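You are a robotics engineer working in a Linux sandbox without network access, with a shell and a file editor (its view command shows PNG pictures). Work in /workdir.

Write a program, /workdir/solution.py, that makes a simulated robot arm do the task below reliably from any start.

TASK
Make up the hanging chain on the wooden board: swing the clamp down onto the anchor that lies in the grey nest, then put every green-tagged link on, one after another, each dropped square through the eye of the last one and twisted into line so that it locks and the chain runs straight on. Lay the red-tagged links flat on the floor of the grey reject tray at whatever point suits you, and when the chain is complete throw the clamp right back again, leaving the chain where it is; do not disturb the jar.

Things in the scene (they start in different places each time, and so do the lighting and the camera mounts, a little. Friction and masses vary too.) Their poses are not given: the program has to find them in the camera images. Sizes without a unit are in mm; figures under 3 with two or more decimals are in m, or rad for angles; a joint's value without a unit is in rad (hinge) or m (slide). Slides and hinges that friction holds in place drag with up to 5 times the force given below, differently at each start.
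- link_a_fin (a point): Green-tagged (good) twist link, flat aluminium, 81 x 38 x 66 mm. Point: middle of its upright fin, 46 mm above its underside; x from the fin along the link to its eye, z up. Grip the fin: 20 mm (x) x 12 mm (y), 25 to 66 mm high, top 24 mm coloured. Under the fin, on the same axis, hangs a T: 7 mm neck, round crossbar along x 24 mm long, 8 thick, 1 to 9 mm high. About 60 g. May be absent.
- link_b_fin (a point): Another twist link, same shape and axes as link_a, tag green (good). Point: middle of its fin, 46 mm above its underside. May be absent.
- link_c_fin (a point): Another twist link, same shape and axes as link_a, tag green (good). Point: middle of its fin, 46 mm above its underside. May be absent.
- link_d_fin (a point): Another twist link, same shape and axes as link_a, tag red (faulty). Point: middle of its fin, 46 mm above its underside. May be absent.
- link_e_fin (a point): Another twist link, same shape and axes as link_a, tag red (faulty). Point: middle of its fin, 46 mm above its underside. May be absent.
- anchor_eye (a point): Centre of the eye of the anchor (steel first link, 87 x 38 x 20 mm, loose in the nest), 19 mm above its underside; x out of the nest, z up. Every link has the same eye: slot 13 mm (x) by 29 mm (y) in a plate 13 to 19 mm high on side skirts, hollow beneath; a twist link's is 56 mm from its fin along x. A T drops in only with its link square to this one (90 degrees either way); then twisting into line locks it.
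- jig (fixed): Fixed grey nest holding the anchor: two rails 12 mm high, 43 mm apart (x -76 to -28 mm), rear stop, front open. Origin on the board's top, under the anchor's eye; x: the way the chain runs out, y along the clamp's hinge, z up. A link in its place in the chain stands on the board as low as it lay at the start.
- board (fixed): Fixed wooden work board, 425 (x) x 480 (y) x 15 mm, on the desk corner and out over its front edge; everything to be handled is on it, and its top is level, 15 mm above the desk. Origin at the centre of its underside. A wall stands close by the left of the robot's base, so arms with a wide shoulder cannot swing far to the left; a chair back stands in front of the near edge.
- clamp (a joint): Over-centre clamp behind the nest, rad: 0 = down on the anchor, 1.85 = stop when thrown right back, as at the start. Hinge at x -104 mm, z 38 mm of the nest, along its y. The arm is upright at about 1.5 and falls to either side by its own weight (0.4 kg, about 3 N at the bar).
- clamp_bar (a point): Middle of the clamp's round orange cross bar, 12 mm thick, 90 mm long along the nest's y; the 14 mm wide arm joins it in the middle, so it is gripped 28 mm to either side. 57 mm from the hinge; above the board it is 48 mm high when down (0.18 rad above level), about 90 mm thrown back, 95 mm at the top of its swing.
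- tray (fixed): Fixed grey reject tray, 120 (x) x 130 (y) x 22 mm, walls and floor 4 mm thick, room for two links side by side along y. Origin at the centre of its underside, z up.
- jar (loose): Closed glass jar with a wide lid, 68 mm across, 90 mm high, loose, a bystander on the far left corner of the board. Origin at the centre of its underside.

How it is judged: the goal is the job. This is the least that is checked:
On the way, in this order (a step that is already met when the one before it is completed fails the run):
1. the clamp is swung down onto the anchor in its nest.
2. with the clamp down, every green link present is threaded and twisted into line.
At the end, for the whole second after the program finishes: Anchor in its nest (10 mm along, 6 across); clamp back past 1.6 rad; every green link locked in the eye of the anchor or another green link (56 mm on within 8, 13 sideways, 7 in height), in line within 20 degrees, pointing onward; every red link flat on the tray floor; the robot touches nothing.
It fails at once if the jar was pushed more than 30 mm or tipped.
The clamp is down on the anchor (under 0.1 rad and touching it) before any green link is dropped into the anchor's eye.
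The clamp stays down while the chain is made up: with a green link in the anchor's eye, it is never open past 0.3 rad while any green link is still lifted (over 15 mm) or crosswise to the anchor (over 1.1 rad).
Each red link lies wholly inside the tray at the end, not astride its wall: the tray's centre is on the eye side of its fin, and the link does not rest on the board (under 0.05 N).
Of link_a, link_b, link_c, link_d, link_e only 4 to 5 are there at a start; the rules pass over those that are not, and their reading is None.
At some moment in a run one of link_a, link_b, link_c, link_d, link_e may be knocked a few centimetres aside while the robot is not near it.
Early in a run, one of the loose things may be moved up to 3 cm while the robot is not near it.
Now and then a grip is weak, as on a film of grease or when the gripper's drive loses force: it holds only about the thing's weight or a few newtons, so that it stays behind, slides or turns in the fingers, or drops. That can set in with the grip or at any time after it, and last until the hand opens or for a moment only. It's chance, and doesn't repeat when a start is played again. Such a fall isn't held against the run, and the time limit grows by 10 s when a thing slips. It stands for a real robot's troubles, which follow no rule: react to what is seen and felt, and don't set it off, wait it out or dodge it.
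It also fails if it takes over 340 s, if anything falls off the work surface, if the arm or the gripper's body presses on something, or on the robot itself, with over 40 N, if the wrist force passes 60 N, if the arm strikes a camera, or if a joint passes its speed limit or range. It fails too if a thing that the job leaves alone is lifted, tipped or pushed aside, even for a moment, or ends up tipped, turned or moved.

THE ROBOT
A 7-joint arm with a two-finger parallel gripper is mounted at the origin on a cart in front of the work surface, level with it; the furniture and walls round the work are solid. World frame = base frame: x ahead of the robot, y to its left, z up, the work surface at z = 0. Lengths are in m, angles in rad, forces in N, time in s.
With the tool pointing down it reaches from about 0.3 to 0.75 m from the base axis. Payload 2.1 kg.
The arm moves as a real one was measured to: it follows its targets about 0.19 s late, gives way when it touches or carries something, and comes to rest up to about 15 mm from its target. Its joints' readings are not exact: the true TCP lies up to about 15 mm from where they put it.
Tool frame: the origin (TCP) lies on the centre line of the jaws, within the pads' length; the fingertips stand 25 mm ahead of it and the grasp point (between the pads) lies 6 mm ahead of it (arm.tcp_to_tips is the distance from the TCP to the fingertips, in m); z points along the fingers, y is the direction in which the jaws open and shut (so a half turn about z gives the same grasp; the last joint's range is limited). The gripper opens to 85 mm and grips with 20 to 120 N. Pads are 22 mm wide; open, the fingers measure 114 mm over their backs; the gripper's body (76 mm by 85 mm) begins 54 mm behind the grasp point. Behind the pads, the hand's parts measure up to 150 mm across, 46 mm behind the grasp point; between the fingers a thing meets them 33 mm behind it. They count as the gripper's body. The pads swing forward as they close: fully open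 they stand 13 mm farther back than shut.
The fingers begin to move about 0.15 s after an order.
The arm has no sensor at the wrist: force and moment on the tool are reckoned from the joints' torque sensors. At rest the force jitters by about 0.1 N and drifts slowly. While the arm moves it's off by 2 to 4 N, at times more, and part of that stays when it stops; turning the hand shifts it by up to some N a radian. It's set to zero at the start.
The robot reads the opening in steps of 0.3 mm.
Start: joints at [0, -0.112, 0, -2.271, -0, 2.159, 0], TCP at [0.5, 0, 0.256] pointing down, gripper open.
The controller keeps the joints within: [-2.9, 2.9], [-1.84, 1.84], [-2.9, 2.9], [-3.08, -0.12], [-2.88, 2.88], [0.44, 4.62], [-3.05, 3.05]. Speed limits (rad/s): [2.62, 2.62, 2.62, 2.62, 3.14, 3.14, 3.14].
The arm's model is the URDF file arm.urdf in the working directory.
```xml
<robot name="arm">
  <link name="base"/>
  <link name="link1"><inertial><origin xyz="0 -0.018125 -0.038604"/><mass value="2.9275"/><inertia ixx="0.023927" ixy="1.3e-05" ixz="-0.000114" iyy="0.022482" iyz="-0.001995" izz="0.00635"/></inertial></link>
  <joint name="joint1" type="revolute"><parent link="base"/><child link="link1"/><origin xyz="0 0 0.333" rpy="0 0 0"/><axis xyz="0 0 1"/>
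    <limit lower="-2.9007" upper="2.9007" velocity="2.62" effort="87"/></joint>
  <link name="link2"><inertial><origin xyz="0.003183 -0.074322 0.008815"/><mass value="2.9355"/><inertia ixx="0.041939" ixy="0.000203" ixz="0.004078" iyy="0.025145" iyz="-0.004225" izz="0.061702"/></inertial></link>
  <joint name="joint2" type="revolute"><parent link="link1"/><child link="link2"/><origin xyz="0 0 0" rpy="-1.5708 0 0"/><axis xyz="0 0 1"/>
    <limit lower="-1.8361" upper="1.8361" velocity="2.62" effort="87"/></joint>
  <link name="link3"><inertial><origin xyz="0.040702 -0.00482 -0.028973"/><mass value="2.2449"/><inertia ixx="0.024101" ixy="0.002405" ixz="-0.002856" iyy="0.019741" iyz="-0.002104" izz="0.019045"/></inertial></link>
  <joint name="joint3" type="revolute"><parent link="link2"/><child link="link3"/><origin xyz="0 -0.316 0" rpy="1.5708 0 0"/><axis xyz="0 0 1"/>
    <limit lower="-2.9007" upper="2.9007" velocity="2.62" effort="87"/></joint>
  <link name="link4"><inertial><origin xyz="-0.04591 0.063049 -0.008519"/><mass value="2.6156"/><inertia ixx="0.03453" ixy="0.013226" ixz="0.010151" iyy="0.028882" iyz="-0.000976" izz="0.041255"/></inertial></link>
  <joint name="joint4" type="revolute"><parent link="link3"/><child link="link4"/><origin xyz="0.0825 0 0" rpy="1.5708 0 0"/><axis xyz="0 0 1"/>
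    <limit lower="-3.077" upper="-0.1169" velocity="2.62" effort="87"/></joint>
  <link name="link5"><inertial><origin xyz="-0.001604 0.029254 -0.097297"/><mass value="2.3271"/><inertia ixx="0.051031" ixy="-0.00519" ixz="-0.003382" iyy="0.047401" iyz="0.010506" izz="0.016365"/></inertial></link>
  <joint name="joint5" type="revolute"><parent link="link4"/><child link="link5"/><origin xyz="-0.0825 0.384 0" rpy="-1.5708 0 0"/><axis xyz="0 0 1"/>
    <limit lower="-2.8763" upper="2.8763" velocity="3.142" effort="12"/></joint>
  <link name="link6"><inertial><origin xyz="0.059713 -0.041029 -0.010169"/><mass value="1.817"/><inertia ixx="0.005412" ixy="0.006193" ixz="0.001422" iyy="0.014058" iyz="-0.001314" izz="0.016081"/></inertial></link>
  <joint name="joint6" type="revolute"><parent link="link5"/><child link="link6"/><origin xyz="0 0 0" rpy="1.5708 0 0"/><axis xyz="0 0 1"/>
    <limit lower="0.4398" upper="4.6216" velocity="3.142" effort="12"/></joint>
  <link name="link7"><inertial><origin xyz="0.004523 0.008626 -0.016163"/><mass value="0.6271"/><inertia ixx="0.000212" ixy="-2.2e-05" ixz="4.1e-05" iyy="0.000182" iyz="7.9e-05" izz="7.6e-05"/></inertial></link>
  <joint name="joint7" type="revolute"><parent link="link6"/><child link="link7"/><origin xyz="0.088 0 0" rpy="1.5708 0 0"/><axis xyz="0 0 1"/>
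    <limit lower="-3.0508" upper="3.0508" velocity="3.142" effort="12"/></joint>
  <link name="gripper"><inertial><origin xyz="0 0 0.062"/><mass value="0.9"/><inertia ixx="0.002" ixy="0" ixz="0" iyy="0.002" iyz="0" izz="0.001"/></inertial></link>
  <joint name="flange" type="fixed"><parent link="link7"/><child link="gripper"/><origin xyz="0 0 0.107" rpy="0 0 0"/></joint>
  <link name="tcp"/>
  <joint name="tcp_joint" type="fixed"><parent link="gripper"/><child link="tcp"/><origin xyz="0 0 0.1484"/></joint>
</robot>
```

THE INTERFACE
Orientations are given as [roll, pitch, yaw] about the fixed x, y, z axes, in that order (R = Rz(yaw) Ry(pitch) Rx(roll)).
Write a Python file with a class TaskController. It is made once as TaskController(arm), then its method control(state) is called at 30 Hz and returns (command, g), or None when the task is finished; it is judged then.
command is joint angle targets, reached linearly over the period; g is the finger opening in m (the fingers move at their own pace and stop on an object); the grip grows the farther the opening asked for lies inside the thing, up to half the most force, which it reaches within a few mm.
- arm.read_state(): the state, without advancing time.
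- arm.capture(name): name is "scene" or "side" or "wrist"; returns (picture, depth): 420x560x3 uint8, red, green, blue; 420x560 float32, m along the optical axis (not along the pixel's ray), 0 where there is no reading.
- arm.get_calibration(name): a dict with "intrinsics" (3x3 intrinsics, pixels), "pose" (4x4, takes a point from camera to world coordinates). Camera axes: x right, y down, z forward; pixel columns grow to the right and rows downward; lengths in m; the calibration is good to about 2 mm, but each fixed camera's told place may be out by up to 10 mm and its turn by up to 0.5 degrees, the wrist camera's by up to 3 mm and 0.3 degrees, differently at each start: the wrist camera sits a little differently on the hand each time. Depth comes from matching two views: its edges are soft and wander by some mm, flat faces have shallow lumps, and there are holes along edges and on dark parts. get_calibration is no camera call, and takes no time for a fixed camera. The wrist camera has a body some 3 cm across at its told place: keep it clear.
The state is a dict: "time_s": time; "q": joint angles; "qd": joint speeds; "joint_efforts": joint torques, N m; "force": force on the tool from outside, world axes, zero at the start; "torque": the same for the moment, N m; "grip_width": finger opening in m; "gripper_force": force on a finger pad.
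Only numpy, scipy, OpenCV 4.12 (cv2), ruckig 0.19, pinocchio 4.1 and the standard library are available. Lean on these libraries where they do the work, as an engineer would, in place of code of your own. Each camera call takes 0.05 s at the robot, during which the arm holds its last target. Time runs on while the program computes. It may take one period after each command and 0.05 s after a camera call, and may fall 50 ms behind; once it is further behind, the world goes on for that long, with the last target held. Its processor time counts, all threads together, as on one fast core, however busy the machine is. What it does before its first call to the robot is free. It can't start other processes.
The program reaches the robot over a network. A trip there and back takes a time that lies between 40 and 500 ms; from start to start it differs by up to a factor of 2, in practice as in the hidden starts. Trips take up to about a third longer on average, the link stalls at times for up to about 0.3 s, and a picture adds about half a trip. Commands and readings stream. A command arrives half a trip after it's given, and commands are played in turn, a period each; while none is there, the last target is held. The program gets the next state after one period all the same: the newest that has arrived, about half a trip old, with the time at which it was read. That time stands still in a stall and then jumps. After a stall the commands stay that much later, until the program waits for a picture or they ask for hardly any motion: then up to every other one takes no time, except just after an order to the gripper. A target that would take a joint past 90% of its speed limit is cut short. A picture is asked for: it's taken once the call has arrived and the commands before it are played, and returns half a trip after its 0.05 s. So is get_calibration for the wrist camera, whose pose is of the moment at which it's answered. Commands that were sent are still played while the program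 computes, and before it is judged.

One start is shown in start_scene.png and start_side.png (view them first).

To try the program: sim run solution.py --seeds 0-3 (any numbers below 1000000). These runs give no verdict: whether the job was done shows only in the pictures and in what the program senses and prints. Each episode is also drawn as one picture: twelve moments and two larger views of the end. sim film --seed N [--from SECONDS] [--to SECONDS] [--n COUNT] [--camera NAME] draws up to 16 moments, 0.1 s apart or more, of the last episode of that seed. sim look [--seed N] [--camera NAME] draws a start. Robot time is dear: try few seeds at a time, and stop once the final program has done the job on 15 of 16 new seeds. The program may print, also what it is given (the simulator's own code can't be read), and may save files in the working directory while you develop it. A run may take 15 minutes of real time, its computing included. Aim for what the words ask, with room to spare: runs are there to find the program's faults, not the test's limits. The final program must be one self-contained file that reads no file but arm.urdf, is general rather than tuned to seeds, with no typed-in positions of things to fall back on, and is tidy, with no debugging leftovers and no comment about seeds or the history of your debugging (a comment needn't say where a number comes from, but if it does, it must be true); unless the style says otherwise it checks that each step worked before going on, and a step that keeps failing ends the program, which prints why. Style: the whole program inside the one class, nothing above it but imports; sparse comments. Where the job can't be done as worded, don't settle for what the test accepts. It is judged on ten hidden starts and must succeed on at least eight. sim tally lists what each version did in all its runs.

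View /workdir/start_scene.png

View /workdir/start_side.png

```bash
cd /workdir; ls -la; sim --help; sim run --help; sim look --help; sim film --help; nproc; python3 -c "import matplotlib; print(1)"
```

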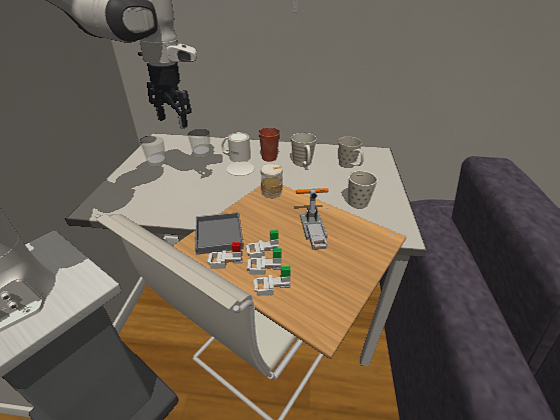

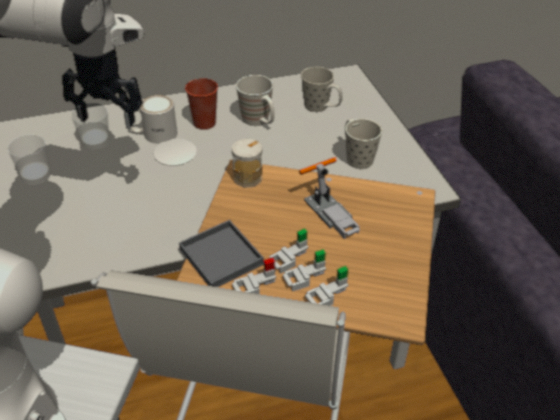

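```text
total 652
drwxr-xr-x  3 agent agent   4096 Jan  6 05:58 .
drwxr-xr-x 23 root  root    4096 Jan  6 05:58 ..
-rw-r--r--  1 agent agent   3548 Jan  1  1970 arm.urdf
drwxr-xr-x  2 agent agent   4096 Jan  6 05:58 pics
-rw-r--r--  1 agent agent 311734 Jan  1  1970 start_scene.png
-rw-r--r--  1 agent agent 335659 Jan  1  1970 start_side.png
usage: sim [-h] {run,look,film,tally} ...

positional arguments:
  {run,look,film,tally}

options:
  -h, --help            show this help message and exit
usage: sim run [-h] [--seeds SEEDS] [--film] program

positional arguments:
  program

options:
  -h, --help     show this help message and exit
  --seeds SEEDS
  --film
usage: sim look [-h] [--seed SEED] [--camera CAMERA]

options:
  -h, --help       show this help message and exit
  --seed SEED
  --camera CAMERA
usage: sim film [-h] [--seed SEED] [--from START] [--to STOP] [--n N]
                [--camera CAMERA]

options:
  -h, --help       show this help message and exit
  --seed SEED
  --from START
  --to STOP
  --n N
  --camera CAMERA
4
Traceback (most recent call last):
  File "<string>", line 1, in <module>
    import matplotlib; print(1)
    ^^^^^^^^^^^^^^^^^
ModuleNotFoundError: No module named 'matplotlib'
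```

```bash
cd /workdir; mkdir -p d; cat > probe.py <<'E'
import numpy as np, pickle, os, time
class TaskController:
    def __init__(s, arm):
        s.arm=arm; s.n=0
        print([a for a in dir(arm) if not a.startswith('_')], arm.tcp_to_tips)
    def control(s, st):
        out={}
        print(st)
        for c in ('scene','side','wrist'):
            out[c]=(s.arm.capture(c), s.arm.get_calibration(c))
            print(c, s.arm.read_state()['time_s'], np.round(out[c][1]['pose'],3), out[c][1]['intrinsics'])
        pickle.dump(out,open('d/p_%d.pkl'%(int(time.time()*1000)%10**8),'wb'))
        return None
E
sim run probe.py --seeds 0-5; ls d pics; for s in 1 2 3; do sim look --seed $s --camera side; done
```

```text
seed 0: ran (2.38 s)
  peaks (forces smoothed over 0.04 s; joint_speed as a share of its limit): {'wrist_N': 0.02, 'joint_speed': 0.0}
  printed:
    ['Unreachable', 'capture', 'get_calibration', 'read_state', 'tcp_to_tips'] 0.025
    {'time_s': 0.0, 'q': array([-4.44296848e-06, -1.08792273e-01,  8.69625701e-06, -2.27070757e+00,
           -3.00382313e-08,  2.15917725e+00,  8.40918039e-06]), 'qd': array([-2.04309274e-03, -8.79605603e-04, -1.75676281e-03,  3.79407848e-04,
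            1.03998168e-03,  3.08704876e-03,  6.05272119e-05]), 'joint_efforts': array([ -0.03302702, -27.13888184,  -0.09763432,  23.04635579,
             0.65862984,   2.4483576 ,   0.05130309]), 'force': array([0., 0., 0.]), 'torque': array([-0.00354549, -0.00229335, -0.00533298]), 'gripper_force': 0.0, 'grip_width': 0.08532000000000001}
    scene 0.2 [[ 0.56  -0.516  0.648 -0.046]
     [-0.828 -0.32   0.46  -0.749]
     [-0.03  -0.794 -0.607  0.573]
     [ 0.     0.     0.     1.   ]] [[319.3809154    0.         278.1989179 ]
     [  0.         319.3809154  208.59182123]
     [  0.           0.           1.        ]]
    side 0.5417 [[ 0.158 -0.672  0.724 -0.456]
     [-0.987 -0.093  0.128 -0.53 ]
     [-0.019 -0.735 -0.678  0.956]
     [ 0.     0.     0.     1.   ]] [[660.82666698   0.         282.17721424]
     [  0.         660.82666698 205.56649925]
     [  0.           0.           1.        ]]
    wrist 1.0 [[-0.001  0.951  0.308  0.421]
     [ 1.     0.001 -0.    -0.015]
     [-0.001  0.308 -0.951  0.372]
     [ 0.     0.     0.     1.   ]] [[296.83823582   0.         282.88767664]
     [  0.         296.83823582 207.02857188]
     [  0.           0.           1.        ]]
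seed 1: ran (2.71 s)
  peaks (forces smoothed over 0.04 s; joint_speed as a share of its limit): {'wrist_N': 0.02, 'joint_speed': 0.0}
  printed:
    ['Unreachable', 'capture', 'get_calibration', 'read_state', 'tcp_to_tips'] 0.025
    {'time_s': 0.0, 'q': array([ 1.04179083e-06, -1.08787246e-01,  1.04727282e-06, -2.27071303e+00,
            1.51933887e-06,  2.15919175e+00, -2.43184693e-06]), 'qd': array([-0.00174923, -0.0001333 ,  0.00207726,  0.00211789,  0.00129224,
            0.00156167,  0.00063626]), 'joint_efforts': array([ -0.02823402, -27.10321734,  -0.0804891 ,  23.0888104 ,
             0.69039933,   2.46205527,   0.05074468]), 'force': array([0., 0., 0.]), 'torque': array([ 0.00526264, -0.01204067,  0.00356235]), 'gripper_force': 0.0, 'grip_width': 0.08532000000000001}
    scene 0.275 [[ 0.571 -0.493  0.656 -0.028]
     [-0.821 -0.339  0.46  -0.73 ]
     [-0.005 -0.801 -0.598  0.572]
     [ 0.     0.     0.     1.   ]] [[319.3809154    0.         278.1989179 ]
     [  0.         319.3809154  208.59182123]
     [  0.           0.           1.        ]]
    side 0.6417 [[ 0.153 -0.691  0.706 -0.438]
     [-0.988 -0.103  0.113 -0.526]
     [-0.006 -0.715 -0.699  0.98 ]
     [ 0.     0.     0.     1.   ]] [[660.82666698   0.         282.17721424]
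     [  0.         660.82666698 205.56649925]
     [  0.           0.           1.        ]]
    wrist 1.2833 [[-0.001  0.951  0.308  0.421]
     [ 1.     0.001 -0.    -0.015]
     [-0.001  0.308 -0.951  0.372]
     [ 0.     0.     0.     1.   ]] [[296.83823582   0.         282.88767664]
     [  0.         296.83823582 207.02857188]
     [  0.           0.           1.        ]]
seed 2: ran (3.11 s)
  peaks (forces smoothed over 0.04 s; joint_speed as a share of its limit): {'wrist_N': 0.02, 'joint_speed': 0.0}
  printed:
    ['Unreachable', 'capture', 'get_calibration', 'read_state', 'tcp_to_tips'] 0.025
    {'time_s': 0.0, 'q': array([ 8.42426702e-06, -1.08787059e-01,  4.57484807e-06, -2.27070808e+00,
           -4.44794765e-06,  2.15919615e+00,  1.22341693e-06]), 'qd': array([ 1.21919902e-03,  6.68500904e-04,  1.11183814e-03, -1.08563766e-03,
            1.04416054e-03,  5.36285979e-04,  1.50679580e-05]), 'joint_efforts': array([-3.36704226e-02, -2.71359533e+01, -1.33792522e-01,  2.30459668e+01,
            6.68400512e-01,  2.45077810e+00,  1.27262882e-02]), 'force': array([0., 0., 0.]), 'torque': array([ 0.00132538,  0.00691458, -0.00376594]), 'gripper_force': 0.0, 'grip_width': 0.08532000000000001}
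    scene 0.3417 [[ 0.572 -0.5    0.65  -0.051]
     [-0.82  -0.348  0.454 -0.746]
     [-0.001 -0.793 -0.609  0.578]
     [ 0.     0.     0.     1.   ]] [[319.3809154    0.         278.1989179 ]
     [  0.         319.3809154  208.59182123]
     [  0.           0.           1.        ]]
    side 0.8333 [[ 0.185 -0.664  0.724 -0.432]
     [-0.982 -0.11   0.15  -0.528]
     [-0.02  -0.739 -0.673  0.976]
     [ 0.     0.     0.     1.   ]] [[660.82666698   0.         282.17721424]
     [  0.         660.82666698 205.56649925]
     [  0.           0.           1.        ]]
    wrist 1.6333 [[-0.001  0.951  0.308  0.421]
     [ 1.     0.001 -0.    -0.015]
     [-0.001  0.308 -0.951  0.372]
     [ 0.     0.     0.     1.   ]] [[296.83823582   0.         282.88767664]
     [  0.         296.83823582 207.02857188]
     [  0.           0.           1.        ]]
seed 3: ran (2.47 s)
  peaks (forces smoothed over 0.04 s; joint_speed as a share of its limit): {'wrist_N': 0.02, 'joint_speed': 0.0}
  printed:
    ['Unreachable', 'capture', 'get_calibration', 'read_state', 'tcp_to_tips'] 0.025
    {'time_s': 0.0, 'q': array([ 3.10470524e-06, -1.08788045e-01, -9.03296856e-07, -2.27070870e+00,
            8.90124296e-06,  2.15918886e+00,  2.95291759e-06]), 'qd': array([ 1.70227037e-04,  1.06511503e-03, -4.89042615e-04, -6.17744638e-04,
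            7.05597190e-05, -1.18645359e-03, -2.46996467e-04]), 'joint_efforts': array([ 2.53834798e-03, -2.71207233e+01, -1.15172475e-01,  2.30133961e+01,
            6.67473300e-01,  2.47147867e+00,  5.81880158e-02]), 'force': array([0., 0., 0.]), 'torque': array([-0.00350251, -0.00486913, -0.00744574]), 'gripper_force': 0.0, 'grip_width': 0.08532000000000001}
    scene 0.2417 [[ 0.606 -0.467  0.643 -0.041]
     [-0.795 -0.38   0.473 -0.734]
     [ 0.023 -0.798 -0.602  0.582]
     [ 0.     0.     0.     1.   ]] [[319.3809154    0.         278.1989179 ]
     [  0.         319.3809154  208.59182123]
     [  0.           0.           1.        ]]
    side 0.55 [[ 0.214 -0.659  0.722 -0.456]
     [-0.976 -0.166  0.138 -0.529]
     [ 0.029 -0.734 -0.678  0.973]
     [ 0.     0.     0.     1.   ]] [[660.82666698   0.         282.17721424]
     [  0.         660.82666698 205.56649925]
     [  0.           0.           1.        ]]
    wrist 1.0667 [[-0.001  0.951  0.308  0.421]
     [ 1.     0.001 -0.    -0.015]
     [-0.001  0.308 -0.951  0.372]
     [ 0.     0.     0.     1.   ]] [[296.83823582   0.         282.88767664]
     [  0.         296.83823582 207.02857188]
     [  0.           0.           1.        ]]
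seed 4: ran (2.77 s)
  peaks (forces smoothed over 0.04 s; joint_speed as a share of its limit): {'wrist_N': 0.02, 'joint_speed': 0.0}
  printed:
    ['Unreachable', 'capture', 'get_calibration', 'read_state', 'tcp_to_tips'] 0.025
    {'time_s': 0.0, 'q': array([ 2.33435859e-06, -1.08787015e-01,  3.02604561e-06, -2.27070431e+00,
            2.66345724e-06,  2.15918849e+00, -8.94932028e-06]), 'qd': array([-0.00061454, -0.00093973, -0.00101504,  0.00085335,  0.00084129,
           -0.00036627, -0.00025221]), 'joint_efforts': array([-2.08715950e-02, -2.71648168e+01, -1.28205444e-01,  2.30525072e+01,
            6.51249074e-01,  2.49772969e+00,  4.08656596e-03]), 'force': array([0., 0., 0.]), 'torque': array([ 0.01382985, -0.00993317,  0.01485167]), 'gripper_force': 0.0, 'grip_width': 0.08532000000000001}
    scene 0.2917 [[ 0.564 -0.519  0.642 -0.035]
     [-0.826 -0.357  0.436 -0.724]
     [ 0.003 -0.776 -0.63   0.597]
     [ 0.     0.     0.     1.   ]] [[319.3809154    0.         278.1989179 ]
     [  0.         319.3809154  208.59182123]
     [  0.           0.           1.        ]]
    side 0.7 [[ 0.177 -0.666  0.724 -0.449]
     [-0.984 -0.13   0.121 -0.526]
     [ 0.014 -0.734 -0.679  0.981]
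     [ 0.     0.     0.     1.   ]] [[660.82666698   0.         282.17721424]
     [  0.         660.82666698 205.56649925]
     [  0.           0.           1.        ]]
    wrist 1.3417 [[-0.001  0.951  0.308  0.421]
     [ 1.     0.001 -0.    -0.015]
     [-0.001  0.308 -0.951  0.372]
     [ 0.     0.     0.     1.   ]] [[296.83823582   0.         282.88767664]
     [  0.         296.83823582 207.02857188]
     [  0.           0.           1.        ]]
seed 5: ran (2.77 s)
  peaks (forces smoothed over 0.04 s; joint_speed as a share of its limit): {'wrist_N': 0.02, 'joint_speed': 0.0}
  printed:
    ['Unreachable', 'capture', 'get_calibration', 'read_state', 'tcp_to_tips'] 0.025
    {'time_s': 0.0, 'q': array([ 3.51790100e-06, -1.08792831e-01,  1.59988969e-06, -2.27071707e+00,
            3.70537457e-06,  2.15918160e+00, -1.06105315e-05]), 'qd': array([-0.00101918, -0.00182869,  0.00051863,  0.00034808,  0.00095636,
           -0.00249826, -0.00141733]), 'joint_efforts': array([-5.99601858e-03, -2.71734791e+01, -9.55183583e-02,  2.29969799e+01,
            6.44813329e-01,  2.44192087e+00,  6.58572370e-02]), 'force': array([0., 0., 0.]), 'torque': array([-0.00116878,  0.00312846,  0.00501495]), 'gripper_force': 0.0, 'grip_width': 0.08532000000000001}
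    scene 0.45 [[ 0.553 -0.488  0.675 -0.037]
     [-0.833 -0.314  0.456 -0.719]
     [-0.01  -0.814 -0.58   0.573]
     [ 0.     0.     0.     1.   ]] [[319.3809154    0.         278.1989179 ]
     [  0.         319.3809154  208.59182123]
     [  0.           0.           1.        ]]
    side 0.8083 [[ 0.199 -0.676  0.71  -0.429]
     [-0.98  -0.123  0.157 -0.536]
     [-0.019 -0.727 -0.687  0.968]
     [ 0.     0.     0.     1.   ]] [[660.82666698   0.         282.17721424]
     [  0.         660.82666698 205.56649925]
     [  0.           0.           1.        ]]
    wrist 1.3583 [[-0.001  0.951  0.308  0.421]
     [ 1.     0.001 -0.    -0.015]
     [-0.001  0.308 -0.951  0.372]
     [ 0.     0.     0.     1.   ]] [[296.83823582   0.         282.88767664]
     [  0.         296.83823582 207.02857188]
     [  0.           0.           1.        ]]
6 run
d:
p_15377098.pkl
p_15377134.pkl
p_15377338.pkl
p_15377898.pkl
p_15392333.pkl
p_15392674.pkl

pics:
picture: /workdir/pics/look_1.png
picture: /workdir/pics/look_2.png
picture: /workdir/pics/look_3.png
```

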